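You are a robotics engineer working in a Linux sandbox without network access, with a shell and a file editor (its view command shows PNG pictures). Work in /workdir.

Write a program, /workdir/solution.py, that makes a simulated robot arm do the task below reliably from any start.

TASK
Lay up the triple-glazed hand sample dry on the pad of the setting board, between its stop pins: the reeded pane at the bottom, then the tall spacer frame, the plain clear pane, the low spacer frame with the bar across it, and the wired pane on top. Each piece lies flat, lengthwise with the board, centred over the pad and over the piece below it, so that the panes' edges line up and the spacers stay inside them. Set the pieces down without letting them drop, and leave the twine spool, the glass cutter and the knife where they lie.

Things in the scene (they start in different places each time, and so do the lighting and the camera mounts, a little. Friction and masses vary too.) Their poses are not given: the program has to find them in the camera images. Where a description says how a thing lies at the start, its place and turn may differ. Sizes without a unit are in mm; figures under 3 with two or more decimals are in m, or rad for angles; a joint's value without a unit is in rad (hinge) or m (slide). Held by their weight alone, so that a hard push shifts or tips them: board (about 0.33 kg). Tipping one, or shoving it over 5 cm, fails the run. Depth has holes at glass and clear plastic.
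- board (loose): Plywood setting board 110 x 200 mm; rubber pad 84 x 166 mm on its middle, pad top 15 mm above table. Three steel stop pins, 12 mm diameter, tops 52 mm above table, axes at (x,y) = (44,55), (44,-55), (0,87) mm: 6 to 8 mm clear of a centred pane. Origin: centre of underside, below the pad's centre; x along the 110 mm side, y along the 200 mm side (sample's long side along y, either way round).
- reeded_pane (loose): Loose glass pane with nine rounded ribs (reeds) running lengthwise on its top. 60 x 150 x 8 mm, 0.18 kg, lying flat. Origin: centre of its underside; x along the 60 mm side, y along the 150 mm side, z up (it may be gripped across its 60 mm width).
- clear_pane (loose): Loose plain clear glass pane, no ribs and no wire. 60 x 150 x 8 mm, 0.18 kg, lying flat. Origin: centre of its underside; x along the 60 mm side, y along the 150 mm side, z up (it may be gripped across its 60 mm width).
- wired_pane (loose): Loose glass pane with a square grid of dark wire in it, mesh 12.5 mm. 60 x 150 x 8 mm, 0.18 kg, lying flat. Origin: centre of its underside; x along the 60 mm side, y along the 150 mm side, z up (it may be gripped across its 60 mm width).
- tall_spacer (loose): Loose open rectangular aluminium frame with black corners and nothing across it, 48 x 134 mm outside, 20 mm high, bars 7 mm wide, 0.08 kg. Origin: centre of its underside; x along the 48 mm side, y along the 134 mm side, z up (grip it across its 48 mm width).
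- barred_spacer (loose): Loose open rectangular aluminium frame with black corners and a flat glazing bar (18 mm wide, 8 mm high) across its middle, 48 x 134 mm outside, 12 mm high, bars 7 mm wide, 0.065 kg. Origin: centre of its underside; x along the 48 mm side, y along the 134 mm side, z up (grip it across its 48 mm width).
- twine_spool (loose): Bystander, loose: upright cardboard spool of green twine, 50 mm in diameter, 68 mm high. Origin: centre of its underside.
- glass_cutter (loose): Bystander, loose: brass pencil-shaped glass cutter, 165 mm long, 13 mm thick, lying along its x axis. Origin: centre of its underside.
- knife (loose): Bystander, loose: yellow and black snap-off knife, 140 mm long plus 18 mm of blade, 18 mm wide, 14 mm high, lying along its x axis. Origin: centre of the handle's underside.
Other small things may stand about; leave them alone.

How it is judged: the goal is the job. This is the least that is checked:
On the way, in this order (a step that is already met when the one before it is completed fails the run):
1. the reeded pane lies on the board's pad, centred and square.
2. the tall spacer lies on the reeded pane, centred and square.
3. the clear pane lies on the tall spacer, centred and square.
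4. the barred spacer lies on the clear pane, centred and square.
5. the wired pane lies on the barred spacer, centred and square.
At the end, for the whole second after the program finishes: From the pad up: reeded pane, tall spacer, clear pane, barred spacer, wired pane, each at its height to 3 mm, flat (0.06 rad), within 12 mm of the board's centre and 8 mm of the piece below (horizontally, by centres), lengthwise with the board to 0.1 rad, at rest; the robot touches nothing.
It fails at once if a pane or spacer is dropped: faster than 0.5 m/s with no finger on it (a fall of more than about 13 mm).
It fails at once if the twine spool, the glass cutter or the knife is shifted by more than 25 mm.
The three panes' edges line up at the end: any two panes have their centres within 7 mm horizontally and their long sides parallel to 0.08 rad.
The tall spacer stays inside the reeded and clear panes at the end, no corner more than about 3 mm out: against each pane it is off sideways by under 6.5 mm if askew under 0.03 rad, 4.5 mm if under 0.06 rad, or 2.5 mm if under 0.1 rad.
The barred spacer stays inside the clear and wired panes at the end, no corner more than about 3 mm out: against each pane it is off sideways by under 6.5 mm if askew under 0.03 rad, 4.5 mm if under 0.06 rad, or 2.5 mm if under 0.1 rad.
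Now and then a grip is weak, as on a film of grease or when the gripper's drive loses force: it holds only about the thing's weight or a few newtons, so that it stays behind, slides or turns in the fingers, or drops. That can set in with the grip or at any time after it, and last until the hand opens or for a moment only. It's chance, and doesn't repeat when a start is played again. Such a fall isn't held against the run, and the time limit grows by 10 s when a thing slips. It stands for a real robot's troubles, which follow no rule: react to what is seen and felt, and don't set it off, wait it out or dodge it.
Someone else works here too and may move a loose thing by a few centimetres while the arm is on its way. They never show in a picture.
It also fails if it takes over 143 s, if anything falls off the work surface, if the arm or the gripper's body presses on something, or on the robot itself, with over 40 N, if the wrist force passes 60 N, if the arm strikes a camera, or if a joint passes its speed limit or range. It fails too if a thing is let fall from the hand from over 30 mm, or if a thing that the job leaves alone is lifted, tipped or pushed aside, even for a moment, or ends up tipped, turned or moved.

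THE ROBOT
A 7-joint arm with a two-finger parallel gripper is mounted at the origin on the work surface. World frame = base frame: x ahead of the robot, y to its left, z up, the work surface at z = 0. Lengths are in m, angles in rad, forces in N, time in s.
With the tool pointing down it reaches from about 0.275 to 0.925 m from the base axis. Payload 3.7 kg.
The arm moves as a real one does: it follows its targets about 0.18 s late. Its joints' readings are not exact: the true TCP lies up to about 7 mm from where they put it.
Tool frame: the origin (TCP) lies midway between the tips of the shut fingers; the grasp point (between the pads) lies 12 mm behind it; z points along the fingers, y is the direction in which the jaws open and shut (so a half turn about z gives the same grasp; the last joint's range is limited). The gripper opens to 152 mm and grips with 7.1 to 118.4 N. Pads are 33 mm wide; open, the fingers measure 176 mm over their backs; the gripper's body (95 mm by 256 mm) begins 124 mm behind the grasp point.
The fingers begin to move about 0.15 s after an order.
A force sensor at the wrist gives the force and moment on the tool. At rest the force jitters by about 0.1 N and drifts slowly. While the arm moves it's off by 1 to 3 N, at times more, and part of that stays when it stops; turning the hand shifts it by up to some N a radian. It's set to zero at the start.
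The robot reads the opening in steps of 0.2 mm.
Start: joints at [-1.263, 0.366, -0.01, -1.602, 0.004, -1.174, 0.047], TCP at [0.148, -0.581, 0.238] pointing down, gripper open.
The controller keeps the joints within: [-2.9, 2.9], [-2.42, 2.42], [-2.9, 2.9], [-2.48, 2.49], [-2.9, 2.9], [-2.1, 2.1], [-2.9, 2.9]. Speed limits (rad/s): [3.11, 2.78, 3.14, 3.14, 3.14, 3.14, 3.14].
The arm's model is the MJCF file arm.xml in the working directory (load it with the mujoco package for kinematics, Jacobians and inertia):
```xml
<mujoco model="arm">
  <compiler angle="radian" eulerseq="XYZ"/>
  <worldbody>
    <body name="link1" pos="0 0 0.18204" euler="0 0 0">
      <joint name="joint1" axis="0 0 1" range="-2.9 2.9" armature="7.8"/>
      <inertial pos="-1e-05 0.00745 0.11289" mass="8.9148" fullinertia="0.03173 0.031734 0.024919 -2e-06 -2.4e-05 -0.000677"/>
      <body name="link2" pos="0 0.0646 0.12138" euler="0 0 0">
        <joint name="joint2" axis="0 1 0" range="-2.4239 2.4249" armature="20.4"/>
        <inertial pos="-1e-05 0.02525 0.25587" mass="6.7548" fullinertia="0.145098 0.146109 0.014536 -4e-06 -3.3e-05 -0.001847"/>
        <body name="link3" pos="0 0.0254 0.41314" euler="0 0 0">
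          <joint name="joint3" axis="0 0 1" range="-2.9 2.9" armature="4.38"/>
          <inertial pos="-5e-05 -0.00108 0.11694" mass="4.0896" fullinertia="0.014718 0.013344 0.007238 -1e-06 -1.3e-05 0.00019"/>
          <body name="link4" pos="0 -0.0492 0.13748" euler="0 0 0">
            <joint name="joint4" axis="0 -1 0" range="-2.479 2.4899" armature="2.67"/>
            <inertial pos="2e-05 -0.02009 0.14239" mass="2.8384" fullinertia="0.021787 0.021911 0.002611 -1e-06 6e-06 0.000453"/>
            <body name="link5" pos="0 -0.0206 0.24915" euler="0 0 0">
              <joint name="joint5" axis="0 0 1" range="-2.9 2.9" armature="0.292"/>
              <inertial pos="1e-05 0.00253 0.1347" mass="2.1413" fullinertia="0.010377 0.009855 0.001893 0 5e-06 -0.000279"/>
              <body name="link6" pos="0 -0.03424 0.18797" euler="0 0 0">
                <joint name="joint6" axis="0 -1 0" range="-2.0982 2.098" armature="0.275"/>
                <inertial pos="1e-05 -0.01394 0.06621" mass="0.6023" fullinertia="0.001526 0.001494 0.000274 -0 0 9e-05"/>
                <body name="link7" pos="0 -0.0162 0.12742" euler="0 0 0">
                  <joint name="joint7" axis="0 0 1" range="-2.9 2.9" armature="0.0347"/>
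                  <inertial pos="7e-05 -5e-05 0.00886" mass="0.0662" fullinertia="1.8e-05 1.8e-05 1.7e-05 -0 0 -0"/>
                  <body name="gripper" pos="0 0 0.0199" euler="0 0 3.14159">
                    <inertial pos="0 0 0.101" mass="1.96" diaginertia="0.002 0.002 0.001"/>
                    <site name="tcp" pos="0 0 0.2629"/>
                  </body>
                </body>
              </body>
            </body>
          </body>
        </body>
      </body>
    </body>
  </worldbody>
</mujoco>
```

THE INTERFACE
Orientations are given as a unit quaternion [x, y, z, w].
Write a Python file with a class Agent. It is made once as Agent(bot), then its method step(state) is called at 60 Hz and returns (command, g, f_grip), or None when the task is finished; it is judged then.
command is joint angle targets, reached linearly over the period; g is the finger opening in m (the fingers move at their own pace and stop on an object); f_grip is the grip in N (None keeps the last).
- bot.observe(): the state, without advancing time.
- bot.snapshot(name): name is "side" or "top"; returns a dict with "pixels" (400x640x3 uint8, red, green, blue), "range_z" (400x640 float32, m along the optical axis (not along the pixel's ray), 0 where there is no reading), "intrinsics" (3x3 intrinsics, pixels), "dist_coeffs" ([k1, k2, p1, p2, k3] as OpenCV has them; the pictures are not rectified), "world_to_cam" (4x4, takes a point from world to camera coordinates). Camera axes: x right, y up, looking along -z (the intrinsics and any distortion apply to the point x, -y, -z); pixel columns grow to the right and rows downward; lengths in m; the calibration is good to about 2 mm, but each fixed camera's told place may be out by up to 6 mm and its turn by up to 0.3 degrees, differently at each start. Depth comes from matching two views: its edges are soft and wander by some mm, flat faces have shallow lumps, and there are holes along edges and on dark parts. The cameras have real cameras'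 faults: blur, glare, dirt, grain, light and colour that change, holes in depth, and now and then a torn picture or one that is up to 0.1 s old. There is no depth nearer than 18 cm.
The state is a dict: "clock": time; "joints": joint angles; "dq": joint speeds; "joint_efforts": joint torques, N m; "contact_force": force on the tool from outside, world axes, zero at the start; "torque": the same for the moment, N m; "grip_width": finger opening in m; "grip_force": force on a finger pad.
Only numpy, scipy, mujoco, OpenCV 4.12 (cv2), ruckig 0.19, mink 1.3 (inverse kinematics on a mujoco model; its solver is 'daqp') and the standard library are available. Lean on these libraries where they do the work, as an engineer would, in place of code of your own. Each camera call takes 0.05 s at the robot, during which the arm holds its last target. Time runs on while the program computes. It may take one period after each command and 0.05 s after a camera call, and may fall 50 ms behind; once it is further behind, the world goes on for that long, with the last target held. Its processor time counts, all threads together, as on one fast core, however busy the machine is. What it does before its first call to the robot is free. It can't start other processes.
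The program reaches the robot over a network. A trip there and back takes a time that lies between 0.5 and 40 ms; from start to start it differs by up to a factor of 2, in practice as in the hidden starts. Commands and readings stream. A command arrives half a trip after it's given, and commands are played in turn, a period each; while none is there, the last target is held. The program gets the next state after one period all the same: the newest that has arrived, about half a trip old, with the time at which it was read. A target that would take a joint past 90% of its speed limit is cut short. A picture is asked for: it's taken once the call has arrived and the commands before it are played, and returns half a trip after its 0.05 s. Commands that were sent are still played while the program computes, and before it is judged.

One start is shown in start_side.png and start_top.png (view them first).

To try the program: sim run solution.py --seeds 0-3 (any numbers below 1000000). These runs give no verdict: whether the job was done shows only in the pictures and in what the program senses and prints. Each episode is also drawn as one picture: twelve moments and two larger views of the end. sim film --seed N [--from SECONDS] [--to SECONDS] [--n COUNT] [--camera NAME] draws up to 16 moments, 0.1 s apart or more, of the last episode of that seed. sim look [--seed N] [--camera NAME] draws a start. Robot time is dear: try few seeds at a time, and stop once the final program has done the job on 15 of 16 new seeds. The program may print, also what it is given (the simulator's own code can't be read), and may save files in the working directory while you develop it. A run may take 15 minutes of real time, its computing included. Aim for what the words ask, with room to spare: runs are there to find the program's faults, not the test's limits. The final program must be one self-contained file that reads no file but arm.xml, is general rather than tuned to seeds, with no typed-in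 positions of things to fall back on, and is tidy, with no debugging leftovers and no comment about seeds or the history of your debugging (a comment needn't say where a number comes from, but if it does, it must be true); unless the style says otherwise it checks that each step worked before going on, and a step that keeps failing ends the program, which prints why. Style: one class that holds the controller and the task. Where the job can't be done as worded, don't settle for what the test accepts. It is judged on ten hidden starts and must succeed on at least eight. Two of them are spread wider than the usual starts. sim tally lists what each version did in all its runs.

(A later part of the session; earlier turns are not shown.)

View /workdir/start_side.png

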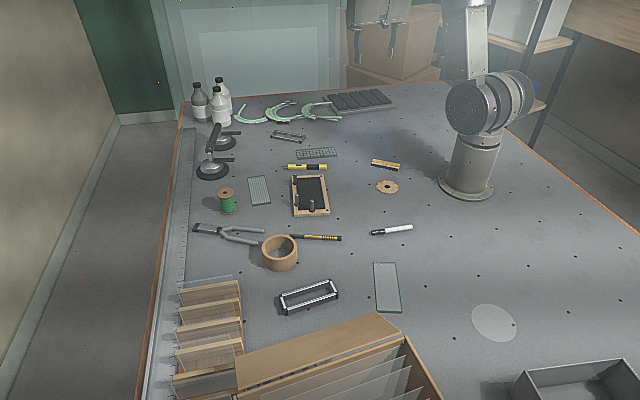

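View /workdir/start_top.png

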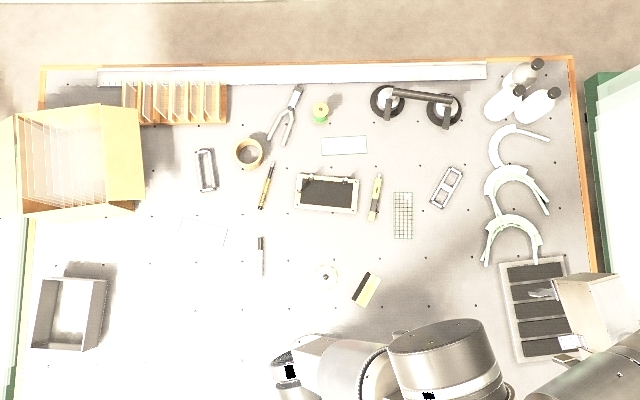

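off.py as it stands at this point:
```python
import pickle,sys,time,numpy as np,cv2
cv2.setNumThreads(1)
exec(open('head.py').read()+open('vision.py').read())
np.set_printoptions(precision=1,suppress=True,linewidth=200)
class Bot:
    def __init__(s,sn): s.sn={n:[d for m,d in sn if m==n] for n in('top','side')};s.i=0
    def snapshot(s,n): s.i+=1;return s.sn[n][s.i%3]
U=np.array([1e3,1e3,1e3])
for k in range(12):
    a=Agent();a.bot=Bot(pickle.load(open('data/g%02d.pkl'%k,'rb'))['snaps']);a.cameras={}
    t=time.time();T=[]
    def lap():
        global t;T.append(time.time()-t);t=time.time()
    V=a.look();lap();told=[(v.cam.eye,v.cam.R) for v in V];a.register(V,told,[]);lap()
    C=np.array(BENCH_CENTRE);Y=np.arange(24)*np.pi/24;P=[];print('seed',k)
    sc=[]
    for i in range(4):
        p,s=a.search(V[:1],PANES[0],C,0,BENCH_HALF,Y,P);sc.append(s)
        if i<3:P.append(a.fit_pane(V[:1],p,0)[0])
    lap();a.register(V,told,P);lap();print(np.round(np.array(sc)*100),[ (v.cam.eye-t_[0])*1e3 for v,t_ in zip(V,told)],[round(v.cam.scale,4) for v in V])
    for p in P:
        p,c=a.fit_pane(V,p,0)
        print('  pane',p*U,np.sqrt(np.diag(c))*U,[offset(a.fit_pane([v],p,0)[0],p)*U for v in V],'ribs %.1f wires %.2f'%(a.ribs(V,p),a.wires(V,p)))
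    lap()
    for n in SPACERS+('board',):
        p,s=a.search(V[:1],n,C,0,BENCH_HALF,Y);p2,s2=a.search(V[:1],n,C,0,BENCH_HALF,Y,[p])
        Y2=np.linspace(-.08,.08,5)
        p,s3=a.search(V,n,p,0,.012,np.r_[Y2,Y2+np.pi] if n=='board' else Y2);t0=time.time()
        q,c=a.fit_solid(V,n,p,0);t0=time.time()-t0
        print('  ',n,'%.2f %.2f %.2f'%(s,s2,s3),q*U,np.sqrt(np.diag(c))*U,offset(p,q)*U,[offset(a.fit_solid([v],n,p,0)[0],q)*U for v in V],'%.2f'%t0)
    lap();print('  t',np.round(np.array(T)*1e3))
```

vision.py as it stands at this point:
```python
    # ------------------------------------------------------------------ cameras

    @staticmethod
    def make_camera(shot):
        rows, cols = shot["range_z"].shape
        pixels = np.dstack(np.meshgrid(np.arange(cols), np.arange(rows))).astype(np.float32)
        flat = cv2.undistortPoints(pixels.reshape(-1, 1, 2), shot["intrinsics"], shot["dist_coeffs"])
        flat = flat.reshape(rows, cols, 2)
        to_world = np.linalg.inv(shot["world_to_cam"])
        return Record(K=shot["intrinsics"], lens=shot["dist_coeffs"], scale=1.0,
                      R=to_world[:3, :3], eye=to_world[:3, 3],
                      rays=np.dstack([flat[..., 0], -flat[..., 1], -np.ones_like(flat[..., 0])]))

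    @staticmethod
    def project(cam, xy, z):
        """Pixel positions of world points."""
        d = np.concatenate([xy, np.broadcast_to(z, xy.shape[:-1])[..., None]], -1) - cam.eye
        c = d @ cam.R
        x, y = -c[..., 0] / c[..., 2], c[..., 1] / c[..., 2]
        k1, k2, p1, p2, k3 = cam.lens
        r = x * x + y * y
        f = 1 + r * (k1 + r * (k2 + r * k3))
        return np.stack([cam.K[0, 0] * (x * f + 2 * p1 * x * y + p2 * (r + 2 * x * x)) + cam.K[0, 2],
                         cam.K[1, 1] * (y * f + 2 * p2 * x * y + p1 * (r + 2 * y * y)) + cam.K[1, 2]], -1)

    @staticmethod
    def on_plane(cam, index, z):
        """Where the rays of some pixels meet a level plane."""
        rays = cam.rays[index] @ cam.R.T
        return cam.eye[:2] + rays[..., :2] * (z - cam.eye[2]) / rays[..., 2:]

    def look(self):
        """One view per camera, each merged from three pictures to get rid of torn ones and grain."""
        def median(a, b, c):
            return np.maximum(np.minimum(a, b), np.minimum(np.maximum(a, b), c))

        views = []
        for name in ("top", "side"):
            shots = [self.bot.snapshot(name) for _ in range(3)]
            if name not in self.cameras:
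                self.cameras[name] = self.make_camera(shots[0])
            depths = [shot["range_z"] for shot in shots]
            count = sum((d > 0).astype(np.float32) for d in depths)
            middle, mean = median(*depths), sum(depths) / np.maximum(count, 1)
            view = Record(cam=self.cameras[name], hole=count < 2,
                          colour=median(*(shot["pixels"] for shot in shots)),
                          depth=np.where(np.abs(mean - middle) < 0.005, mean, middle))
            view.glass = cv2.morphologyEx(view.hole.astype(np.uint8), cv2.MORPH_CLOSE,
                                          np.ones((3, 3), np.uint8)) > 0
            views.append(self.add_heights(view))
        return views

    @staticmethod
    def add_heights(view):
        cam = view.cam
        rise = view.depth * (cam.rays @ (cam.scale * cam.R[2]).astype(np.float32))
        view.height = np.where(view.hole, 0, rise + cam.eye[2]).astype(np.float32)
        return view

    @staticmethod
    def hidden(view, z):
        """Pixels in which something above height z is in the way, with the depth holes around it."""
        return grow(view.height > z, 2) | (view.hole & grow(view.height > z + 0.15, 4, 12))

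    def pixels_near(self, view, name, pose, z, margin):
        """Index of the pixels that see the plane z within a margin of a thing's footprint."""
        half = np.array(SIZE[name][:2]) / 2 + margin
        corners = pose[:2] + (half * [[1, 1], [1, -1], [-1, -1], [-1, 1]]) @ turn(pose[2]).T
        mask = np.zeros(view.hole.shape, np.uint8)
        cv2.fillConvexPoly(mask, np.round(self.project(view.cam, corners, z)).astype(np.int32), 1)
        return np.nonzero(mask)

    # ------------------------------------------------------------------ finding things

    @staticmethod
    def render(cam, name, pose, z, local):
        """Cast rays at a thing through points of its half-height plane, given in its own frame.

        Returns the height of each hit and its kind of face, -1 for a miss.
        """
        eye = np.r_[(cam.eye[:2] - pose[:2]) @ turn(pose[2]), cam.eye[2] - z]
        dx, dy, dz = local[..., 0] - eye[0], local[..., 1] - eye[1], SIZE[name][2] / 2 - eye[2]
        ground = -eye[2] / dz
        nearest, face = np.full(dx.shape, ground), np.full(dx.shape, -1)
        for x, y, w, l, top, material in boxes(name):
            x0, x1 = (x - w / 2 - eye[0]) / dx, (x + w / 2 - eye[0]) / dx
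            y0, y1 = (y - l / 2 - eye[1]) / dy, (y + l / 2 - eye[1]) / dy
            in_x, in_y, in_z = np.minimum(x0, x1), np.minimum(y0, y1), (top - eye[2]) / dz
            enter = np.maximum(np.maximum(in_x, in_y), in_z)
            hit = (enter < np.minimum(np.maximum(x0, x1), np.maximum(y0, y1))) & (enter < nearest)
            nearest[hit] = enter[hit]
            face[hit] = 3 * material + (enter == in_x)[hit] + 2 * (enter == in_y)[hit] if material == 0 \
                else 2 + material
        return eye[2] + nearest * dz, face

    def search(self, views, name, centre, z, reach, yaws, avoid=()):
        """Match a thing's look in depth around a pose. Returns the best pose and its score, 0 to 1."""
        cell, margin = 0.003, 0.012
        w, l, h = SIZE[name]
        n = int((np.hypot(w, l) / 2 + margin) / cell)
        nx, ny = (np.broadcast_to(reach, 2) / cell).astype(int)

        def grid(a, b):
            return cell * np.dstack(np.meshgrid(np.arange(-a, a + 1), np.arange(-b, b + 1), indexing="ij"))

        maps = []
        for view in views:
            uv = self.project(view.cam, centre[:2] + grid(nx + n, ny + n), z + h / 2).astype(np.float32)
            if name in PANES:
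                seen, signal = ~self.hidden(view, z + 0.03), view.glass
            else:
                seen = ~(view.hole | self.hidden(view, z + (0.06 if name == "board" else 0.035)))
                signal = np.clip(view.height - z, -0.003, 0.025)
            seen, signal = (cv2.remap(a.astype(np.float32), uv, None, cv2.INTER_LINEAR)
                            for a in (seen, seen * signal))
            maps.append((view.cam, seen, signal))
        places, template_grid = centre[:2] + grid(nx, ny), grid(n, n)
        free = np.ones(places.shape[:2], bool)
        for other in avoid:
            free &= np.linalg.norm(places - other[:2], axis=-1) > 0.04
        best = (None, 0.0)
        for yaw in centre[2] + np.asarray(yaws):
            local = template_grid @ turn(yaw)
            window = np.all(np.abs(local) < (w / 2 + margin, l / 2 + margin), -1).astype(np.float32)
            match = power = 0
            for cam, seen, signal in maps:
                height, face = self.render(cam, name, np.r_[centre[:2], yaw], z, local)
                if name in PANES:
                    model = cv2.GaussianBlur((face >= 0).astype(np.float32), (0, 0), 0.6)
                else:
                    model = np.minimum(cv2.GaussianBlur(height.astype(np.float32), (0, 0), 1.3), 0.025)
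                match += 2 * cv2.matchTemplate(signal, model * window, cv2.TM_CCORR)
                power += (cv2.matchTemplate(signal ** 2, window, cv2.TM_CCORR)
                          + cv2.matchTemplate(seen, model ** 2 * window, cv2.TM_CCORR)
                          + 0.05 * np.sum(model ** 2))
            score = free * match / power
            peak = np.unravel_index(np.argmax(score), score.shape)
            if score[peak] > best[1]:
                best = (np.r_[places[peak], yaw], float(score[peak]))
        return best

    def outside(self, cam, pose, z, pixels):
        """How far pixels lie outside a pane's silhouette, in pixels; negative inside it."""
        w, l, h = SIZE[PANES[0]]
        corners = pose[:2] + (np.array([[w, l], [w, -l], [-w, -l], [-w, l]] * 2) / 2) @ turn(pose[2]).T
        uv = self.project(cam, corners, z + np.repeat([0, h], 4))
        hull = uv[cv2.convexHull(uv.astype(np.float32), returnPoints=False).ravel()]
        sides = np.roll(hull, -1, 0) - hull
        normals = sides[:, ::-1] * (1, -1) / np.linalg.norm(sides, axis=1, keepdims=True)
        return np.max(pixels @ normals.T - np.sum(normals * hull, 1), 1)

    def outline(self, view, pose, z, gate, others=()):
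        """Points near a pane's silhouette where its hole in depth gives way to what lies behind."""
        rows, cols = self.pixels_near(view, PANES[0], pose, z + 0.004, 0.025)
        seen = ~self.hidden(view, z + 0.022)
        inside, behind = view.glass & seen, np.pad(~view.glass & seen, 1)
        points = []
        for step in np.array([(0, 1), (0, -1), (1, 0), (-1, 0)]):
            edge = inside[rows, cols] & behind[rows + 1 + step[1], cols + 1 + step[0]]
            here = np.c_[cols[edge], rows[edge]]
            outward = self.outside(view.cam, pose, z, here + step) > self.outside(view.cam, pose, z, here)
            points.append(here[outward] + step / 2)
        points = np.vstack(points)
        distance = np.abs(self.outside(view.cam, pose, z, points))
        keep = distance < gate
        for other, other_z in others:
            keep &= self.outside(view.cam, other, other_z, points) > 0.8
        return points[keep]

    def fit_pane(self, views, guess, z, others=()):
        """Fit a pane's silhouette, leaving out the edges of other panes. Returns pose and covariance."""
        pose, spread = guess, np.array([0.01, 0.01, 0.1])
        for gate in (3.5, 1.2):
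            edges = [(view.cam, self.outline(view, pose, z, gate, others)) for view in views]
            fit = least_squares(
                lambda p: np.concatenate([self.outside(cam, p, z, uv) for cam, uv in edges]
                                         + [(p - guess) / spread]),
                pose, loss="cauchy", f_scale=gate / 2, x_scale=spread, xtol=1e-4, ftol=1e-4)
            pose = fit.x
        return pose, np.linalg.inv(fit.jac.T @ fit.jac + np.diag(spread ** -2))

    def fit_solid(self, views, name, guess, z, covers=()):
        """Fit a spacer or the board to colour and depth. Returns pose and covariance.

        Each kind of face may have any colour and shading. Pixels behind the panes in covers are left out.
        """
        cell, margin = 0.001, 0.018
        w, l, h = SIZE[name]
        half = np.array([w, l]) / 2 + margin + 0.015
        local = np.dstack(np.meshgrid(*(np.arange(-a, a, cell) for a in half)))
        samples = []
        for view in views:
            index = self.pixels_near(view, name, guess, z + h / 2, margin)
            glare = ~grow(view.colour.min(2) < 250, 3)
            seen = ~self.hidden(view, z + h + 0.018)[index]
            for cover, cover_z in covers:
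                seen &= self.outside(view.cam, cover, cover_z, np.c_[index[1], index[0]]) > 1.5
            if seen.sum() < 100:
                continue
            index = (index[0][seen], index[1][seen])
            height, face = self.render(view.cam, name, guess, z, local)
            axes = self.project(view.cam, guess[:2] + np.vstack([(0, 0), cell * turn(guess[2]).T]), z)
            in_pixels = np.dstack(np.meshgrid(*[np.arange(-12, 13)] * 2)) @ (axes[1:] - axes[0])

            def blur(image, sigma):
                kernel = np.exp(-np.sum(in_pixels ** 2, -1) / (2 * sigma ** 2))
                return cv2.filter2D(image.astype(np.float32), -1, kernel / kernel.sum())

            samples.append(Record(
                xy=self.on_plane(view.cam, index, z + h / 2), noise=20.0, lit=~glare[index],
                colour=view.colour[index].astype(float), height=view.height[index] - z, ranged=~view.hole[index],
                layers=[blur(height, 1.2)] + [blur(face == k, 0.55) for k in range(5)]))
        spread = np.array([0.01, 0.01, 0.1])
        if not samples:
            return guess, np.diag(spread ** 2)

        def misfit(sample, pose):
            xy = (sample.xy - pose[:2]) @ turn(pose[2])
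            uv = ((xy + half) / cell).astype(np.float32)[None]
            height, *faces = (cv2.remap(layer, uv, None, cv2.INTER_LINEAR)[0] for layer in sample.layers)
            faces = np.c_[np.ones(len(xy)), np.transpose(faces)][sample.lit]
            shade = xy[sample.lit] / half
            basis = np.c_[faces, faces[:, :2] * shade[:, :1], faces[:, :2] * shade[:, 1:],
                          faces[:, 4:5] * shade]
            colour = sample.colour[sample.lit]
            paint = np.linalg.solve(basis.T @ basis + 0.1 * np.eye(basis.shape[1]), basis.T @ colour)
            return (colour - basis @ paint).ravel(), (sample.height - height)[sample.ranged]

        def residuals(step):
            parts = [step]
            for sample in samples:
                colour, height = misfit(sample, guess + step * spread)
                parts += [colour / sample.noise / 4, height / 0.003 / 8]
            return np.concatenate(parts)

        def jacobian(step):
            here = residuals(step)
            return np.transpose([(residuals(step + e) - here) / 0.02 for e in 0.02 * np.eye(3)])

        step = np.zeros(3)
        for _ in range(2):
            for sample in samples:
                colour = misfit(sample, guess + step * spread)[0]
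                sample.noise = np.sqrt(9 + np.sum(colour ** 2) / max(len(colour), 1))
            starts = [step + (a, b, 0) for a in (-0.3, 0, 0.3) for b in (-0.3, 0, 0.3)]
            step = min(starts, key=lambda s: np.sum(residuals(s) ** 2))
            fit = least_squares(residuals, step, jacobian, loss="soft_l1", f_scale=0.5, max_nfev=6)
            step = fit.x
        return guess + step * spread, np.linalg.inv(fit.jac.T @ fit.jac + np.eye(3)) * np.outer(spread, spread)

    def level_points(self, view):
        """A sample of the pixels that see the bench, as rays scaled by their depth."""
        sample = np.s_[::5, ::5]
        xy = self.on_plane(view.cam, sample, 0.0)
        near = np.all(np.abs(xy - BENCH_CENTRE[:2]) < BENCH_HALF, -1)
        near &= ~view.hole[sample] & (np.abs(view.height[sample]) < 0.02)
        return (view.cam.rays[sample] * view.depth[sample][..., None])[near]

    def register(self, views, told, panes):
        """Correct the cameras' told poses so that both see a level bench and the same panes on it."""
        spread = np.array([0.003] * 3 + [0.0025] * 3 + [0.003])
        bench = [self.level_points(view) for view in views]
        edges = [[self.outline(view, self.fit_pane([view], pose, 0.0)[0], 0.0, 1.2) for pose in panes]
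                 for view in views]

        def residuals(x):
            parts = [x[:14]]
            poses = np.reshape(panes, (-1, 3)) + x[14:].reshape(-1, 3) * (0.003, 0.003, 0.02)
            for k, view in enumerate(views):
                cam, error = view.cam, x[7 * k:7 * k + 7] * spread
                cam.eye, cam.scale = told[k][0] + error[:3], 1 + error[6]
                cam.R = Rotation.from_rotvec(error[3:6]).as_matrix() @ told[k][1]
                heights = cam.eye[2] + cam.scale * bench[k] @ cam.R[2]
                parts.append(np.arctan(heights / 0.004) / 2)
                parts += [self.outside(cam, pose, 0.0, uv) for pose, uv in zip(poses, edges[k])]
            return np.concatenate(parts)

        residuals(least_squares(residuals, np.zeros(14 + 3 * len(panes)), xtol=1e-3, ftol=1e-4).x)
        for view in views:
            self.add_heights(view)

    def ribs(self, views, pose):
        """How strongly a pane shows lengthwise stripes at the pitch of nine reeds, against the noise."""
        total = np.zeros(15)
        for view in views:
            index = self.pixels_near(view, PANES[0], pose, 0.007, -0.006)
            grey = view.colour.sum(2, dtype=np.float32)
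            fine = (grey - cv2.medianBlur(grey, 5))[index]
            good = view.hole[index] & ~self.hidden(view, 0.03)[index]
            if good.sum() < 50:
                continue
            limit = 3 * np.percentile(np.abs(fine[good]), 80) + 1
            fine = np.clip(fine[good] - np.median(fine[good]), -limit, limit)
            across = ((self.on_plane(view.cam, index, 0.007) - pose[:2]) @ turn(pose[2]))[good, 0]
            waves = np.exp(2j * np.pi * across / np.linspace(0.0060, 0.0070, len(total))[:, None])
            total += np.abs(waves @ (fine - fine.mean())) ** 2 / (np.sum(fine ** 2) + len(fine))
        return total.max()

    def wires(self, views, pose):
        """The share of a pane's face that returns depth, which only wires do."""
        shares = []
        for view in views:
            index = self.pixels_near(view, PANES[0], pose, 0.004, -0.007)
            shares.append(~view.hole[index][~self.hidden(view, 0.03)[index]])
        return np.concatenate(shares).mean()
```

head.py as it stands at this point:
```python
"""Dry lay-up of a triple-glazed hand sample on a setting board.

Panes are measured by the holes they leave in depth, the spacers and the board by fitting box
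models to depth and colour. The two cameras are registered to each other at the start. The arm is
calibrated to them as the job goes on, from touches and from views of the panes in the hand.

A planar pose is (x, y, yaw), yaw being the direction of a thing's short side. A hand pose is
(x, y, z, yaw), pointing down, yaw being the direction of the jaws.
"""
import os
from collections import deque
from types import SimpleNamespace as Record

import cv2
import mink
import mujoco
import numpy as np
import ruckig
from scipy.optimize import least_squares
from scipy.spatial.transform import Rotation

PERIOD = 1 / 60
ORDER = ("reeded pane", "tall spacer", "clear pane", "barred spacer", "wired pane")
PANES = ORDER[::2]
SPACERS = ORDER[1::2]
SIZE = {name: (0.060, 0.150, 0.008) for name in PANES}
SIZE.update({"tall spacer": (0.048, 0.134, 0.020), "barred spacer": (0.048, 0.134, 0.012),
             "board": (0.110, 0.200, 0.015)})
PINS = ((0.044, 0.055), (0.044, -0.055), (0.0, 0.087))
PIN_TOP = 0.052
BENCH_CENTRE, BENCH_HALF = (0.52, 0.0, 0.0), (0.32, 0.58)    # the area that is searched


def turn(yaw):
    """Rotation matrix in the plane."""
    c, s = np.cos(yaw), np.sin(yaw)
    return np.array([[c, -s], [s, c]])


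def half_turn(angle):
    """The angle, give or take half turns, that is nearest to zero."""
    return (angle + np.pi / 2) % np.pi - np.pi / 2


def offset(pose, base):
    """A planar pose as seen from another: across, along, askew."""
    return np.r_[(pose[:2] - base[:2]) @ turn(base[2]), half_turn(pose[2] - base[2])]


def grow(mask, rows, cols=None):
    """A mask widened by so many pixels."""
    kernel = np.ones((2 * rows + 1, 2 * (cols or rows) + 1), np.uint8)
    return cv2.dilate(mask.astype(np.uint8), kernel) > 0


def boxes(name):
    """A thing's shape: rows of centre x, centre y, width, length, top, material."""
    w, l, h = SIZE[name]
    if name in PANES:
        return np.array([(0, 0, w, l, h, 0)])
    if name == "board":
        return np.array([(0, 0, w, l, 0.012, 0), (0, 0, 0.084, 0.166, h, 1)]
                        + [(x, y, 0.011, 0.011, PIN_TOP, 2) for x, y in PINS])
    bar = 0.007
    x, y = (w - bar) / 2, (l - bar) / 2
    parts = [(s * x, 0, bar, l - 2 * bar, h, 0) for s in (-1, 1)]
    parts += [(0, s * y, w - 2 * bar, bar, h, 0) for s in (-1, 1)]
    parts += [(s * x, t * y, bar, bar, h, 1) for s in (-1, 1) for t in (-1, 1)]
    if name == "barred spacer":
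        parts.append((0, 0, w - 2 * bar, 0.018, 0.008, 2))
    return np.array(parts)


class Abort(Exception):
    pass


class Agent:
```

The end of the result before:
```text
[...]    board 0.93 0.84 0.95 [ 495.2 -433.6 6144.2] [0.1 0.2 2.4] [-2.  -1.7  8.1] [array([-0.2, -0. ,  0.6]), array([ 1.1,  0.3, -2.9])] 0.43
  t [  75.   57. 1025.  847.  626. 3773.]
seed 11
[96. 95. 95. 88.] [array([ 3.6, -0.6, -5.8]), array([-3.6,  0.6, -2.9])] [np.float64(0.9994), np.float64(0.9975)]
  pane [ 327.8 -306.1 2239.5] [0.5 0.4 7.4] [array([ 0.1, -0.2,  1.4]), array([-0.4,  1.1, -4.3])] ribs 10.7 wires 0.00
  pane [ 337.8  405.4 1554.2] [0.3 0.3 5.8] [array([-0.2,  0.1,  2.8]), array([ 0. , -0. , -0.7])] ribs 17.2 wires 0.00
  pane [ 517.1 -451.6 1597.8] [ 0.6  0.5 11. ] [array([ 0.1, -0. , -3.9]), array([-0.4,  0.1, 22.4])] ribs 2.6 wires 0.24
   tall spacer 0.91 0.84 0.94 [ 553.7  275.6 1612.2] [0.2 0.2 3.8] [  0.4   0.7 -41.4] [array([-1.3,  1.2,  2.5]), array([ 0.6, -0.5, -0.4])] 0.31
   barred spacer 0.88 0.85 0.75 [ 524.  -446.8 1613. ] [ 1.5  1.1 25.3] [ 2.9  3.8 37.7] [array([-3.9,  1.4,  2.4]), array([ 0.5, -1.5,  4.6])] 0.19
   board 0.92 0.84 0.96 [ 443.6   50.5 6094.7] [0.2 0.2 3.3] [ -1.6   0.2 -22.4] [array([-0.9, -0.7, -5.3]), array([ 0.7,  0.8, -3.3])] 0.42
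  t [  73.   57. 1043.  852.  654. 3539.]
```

```bash
cd /workdir; cat > off2.py <<'E'
exec(open('off.py').read().split('for k in range(12)')[0])
import os
if not os.path.exists('data/cache.pkl'):
  out=[]
  for k in range(12):
    a=Agent();a.bot=Bot(pickle.load(open('data/g%02d.pkl'%k,'rb'))['snaps']);a.cameras={}
    V=a.look();told=[(v.cam.eye,v.cam.R) for v in V];a.register(V,told,[])
    C=np.array(BENCH_CENTRE);Y=np.arange(24)*np.pi/24;P=[]
    for i in range(3):P.append(a.fit_pane(V[:1],a.search(V[:1],PANES[0],C,0,BENCH_HALF,Y,P)[0],0)[0])
    a.register(V,told,P);P=[a.fit_pane(V,p,0)[0] for p in P];P.sort(key=lambda p:a.wires(V,p));P=P[:2]
    p,s=a.search(V[:1],'board',C,0,BENCH_HALF,Y);Y2=np.linspace(-.08,.08,5);p,s3=a.search(V,'board',p,0,.012,np.r_[Y2,Y2+np.pi])
    out.append((V,P,p))
  pickle.dump(out,open('data/cache.pkl','wb'))
out=pickle.load(open('data/cache.pkl','rb'));a=Agent()
if __name__=='__main__':
 ims=[]
 for k,(V,P,b) in enumerate(out):
  row=[]
  for p in P:
    s='%d %s'%(k,(p*U).round())
    for v in V:
        idx=a.pixels_near(v,PANES[0],p,.007,-.009);g=v.colour.sum(2,dtype='f4')[idx];ok=v.hole[idx];g=g[ok]
        xy=((a.on_plane(v.cam,idx,.007)-p[:2])@turn(p[2]))[ok];x,y=xy.T*20
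        B=np.c_[x*0+1,x,y,x*x,y*y,x*y];r=g-B@np.linalg.lstsq(B,g)[0];r=np.clip(r,*np.percentile(r,[3,97]));r-=r.mean()
        pit=np.linspace(.0055,.0075,41);z=np.exp(2j*np.pi*xy[:,0]/pit[:,None])@r;i=np.argmax(abs(z))
        s+=' | pow %5.0f pitch %.2f ph %4.0f amp %.1f sd %.1f'%(abs(z[i])**2/(r@r+len(r)),pit[i]*1e3,np.degrees(np.angle(z[i])),abs(z[i])*2/len(r),r.std())
    print(s)
E
OMP_NUM_THREADS=1 python off2.py
```

```text
0 [ 488.  358. 1403.] | pow     2 pitch 7.50 ph   12 amp 0.5 sd 4.1 | pow    12 pitch 7.05 ph   54 amp 1.7 sd 6.9
0 [ 644. -274. 1384.] | pow   221 pitch 6.45 ph   67 amp 32.4 sd 26.3 | pow    24 pitch 5.50 ph  106 amp 13.1 sd 17.7
1 [ 452.  107. 2092.] | pow   237 pitch 6.50 ph   53 amp 16.4 sd 12.8 | pow   161 pitch 6.55 ph   66 amp 35.6 sd 30.3
1 [ 366.  433. 2843.] | pow     2 pitch 5.60 ph   28 amp 0.2 sd 1.6 | pow     2 pitch 5.50 ph   -6 amp 0.5 sd 5.5
2 [ 577.  125. 1872.] | pow     0 pitch 6.50 ph  166 amp 0.8 sd 14.4 | pow    10 pitch 5.75 ph  -96 amp 1.7 sd 6.1
2 [ 511.  371. 2168.] | pow   157 pitch 6.50 ph   17 amp 27.7 sd 27.1 | pow   351 pitch 6.50 ph   34 amp 40.6 sd 30.7
3 [466. -49. 702.] | pow   222 pitch 6.50 ph   48 amp 41.6 sd 32.8 | pow    86 pitch 6.50 ph   53 amp 26.3 sd 25.8
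3 [582. 382. 958.] | pow     1 pitch 6.15 ph   79 amp 0.6 sd 5.6 | pow     8 pitch 5.90 ph  174 amp 1.8 sd 9.4
4 [ 537. -276. 1831.] | pow   235 pitch 6.50 ph   87 amp 23.0 sd 18.2 | pow     4 pitch 6.85 ph   87 amp 5.1 sd 20.4
4 [ 588.   12. 1902.] | pow     1 pitch 5.90 ph   44 amp 0.3 sd 2.7 | pow    13 pitch 6.50 ph   71 amp 4.0 sd 11.3
5 [ 681.   32. 2805.] | pow     2 pitch 5.80 ph  -26 amp 0.4 sd 3.2 | pow     3 pitch 6.90 ph  -26 amp 2.7 sd 17.7
5 [ 523. -299. 1867.] | pow   241 pitch 6.45 ph   69 amp 24.2 sd 18.5 | pow     7 pitch 7.15 ph  -51 amp 8.6 sd 26.8
6 [ 409. -111. 2053.] | pow     1 pitch 5.90 ph  -49 amp 1.0 sd 16.1 | pow    13 pitch 5.75 ph  -70 amp 4.3 sd 10.3
6 [ 497.   65. 1215.] | pow   181 pitch 6.45 ph    8 amp 29.4 sd 26.0 | pow   138 pitch 6.40 ph    9 amp 31.4 sd 28.4
7 [ 485.    2. 1323.] | pow   260 pitch 6.50 ph  -66 amp 31.7 sd 23.9 | pow    91 pitch 5.95 ph  -57 amp 21.5 sd 22.6
7 [ 551. -437. 1900.] | pow     1 pitch 6.35 ph -146 amp 0.5 sd 5.1 | pow     1 pitch 7.50 ph -121 amp 4.8 sd 31.5
8 [ 357.  368. 2264.] | pow     2 pitch 5.50 ph  -77 amp 0.7 sd 5.4 | pow     2 pitch 5.85 ph   58 amp 0.8 sd 7.4
8 [ 480. -411. 2442.] | pow   239 pitch 6.45 ph  -10 amp 27.7 sd 22.0 | pow    39 pitch 6.30 ph  -24 amp 24.3 sd 27.3
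9 [ 460.  -28. 2274.] | pow     2 pitch 6.50 ph  179 amp 0.2 sd 1.6 | pow     1 pitch 7.05 ph   75 amp 0.8 sd 8.9
9 [ 420. -426.  328.] | pow   104 pitch 6.45 ph    1 amp 3.1 sd 3.6 | pow    10 pitch 6.55 ph   30 amp 10.3 sd 21.4
10 [ 366. -262. 2597.] | pow     1 pitch 5.60 ph  -98 amp 0.4 sd 5.5 | pow     1 pitch 6.15 ph  121 amp 1.0 sd 6.5
10 [ 564.  287. 2967.] | pow   238 pitch 6.50 ph   64 amp 25.7 sd 19.4 | pow   307 pitch 6.45 ph   44 amp 49.1 sd 37.2
11 [ 328. -306. 2239.] | pow     0 pitch 5.80 ph -107 amp 0.0 sd 0.0 | pow    27 pitch 6.60 ph   13 amp 12.6 sd 17.7
11 [ 338.  405. 1554.] | pow     0 pitch 6.65 ph  121 amp 0.1 sd 1.8 | pow     5 pitch 7.50 ph   49 amp 2.1 sd 12.8
```

```bash
cd /workdir; cat > off3.py <<'E'
exec(open('off2.py').read().split("if __name__")[0])
src=open('head.py').read()+open('vision.py').read()
for margin,ply in ((.018,.012),(-.003,.012),(-.003,.010),(-.003,.014),(-.006,.012),(.006,.012)):
    g={};exec(src.replace('cell, margin = 0.001, 0.018','cell, margin = 0.001, %g'%margin).replace('(0, 0, w, l, 0.012, 0)','(0, 0, w, l, %g, 0)'%ply),g);a=g['Agent']()
    D=np.array([offset(a.fit_solid(V[1:],'board',b,0)[0],a.fit_solid(V[:1],'board',b,0)[0])*U for V,P,b in out])
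    print(margin,ply,D.mean(0),D.std(0))
E
OMP_NUM_THREADS=1 python off3.py; cat > v6.py <<'E'
exec(open('off2.py').read().split("if __name__")[0])
V=out[7][0];G=np.zeros((240,360),'f4')
for v in V:
    P=v.cam.eye+(v.depth[...,None]*v.cam.rays)[~v.hole]@v.cam.R.T
    i=((1.1-P[:,0])/.005).astype(int);j=((.9-P[:,1])/.005).astype(int);ok=(i>=0)&(i<240)&(j>=0)&(j<360);np.maximum.at(G,(i[ok],j[ok]),P[ok,2])
im=cv2.resize(cv2.applyColorMap(np.clip(G/.3*255,0,255).astype('u1'),cv2.COLORMAP_JET),None,fx=3,fy=3,interpolation=0)
for x in np.arange(0,1.1,.1): cv2.putText(im,'%.1f'%x,(0,int((1.1-x)*600)),0,.4,(255,255,255))
for y in np.arange(-.8,.9,.1): cv2.putText(im,'|%.1f'%y,(int((.9-y)*600),10),0,.4,(255,255,255))
cv2.imwrite('pics/hm.png',im);print((G[100:130,50:75:2].max(0)*1e3))
E
python v6.py
```

View /workdir/pics/hm.png

```text
0.018 0.012 [0.7 1.  0.4] [0.7 0.9 1.9]
-0.003 0.012 [0.3 0.9 2.2] [0.5 0.5 2.6]
-0.003 0.01 [ 0.1 -0.4  1.3] [0.6 0.9 3.1]
-0.003 0.014 [0.6 2.4 2.2] [0.4 0.5 2.7]
-0.006 0.012 [0.2 0.7 1.6] [0.6 0.4 2.2]
0.006 0.012 [0.4 0.9 0.5] [0.6 0.5 1.4]
[166.9 167.  167.4 166.7 164.4 164.  164.3 168.6 175.  175.  169.8 164.1 158.2]
```

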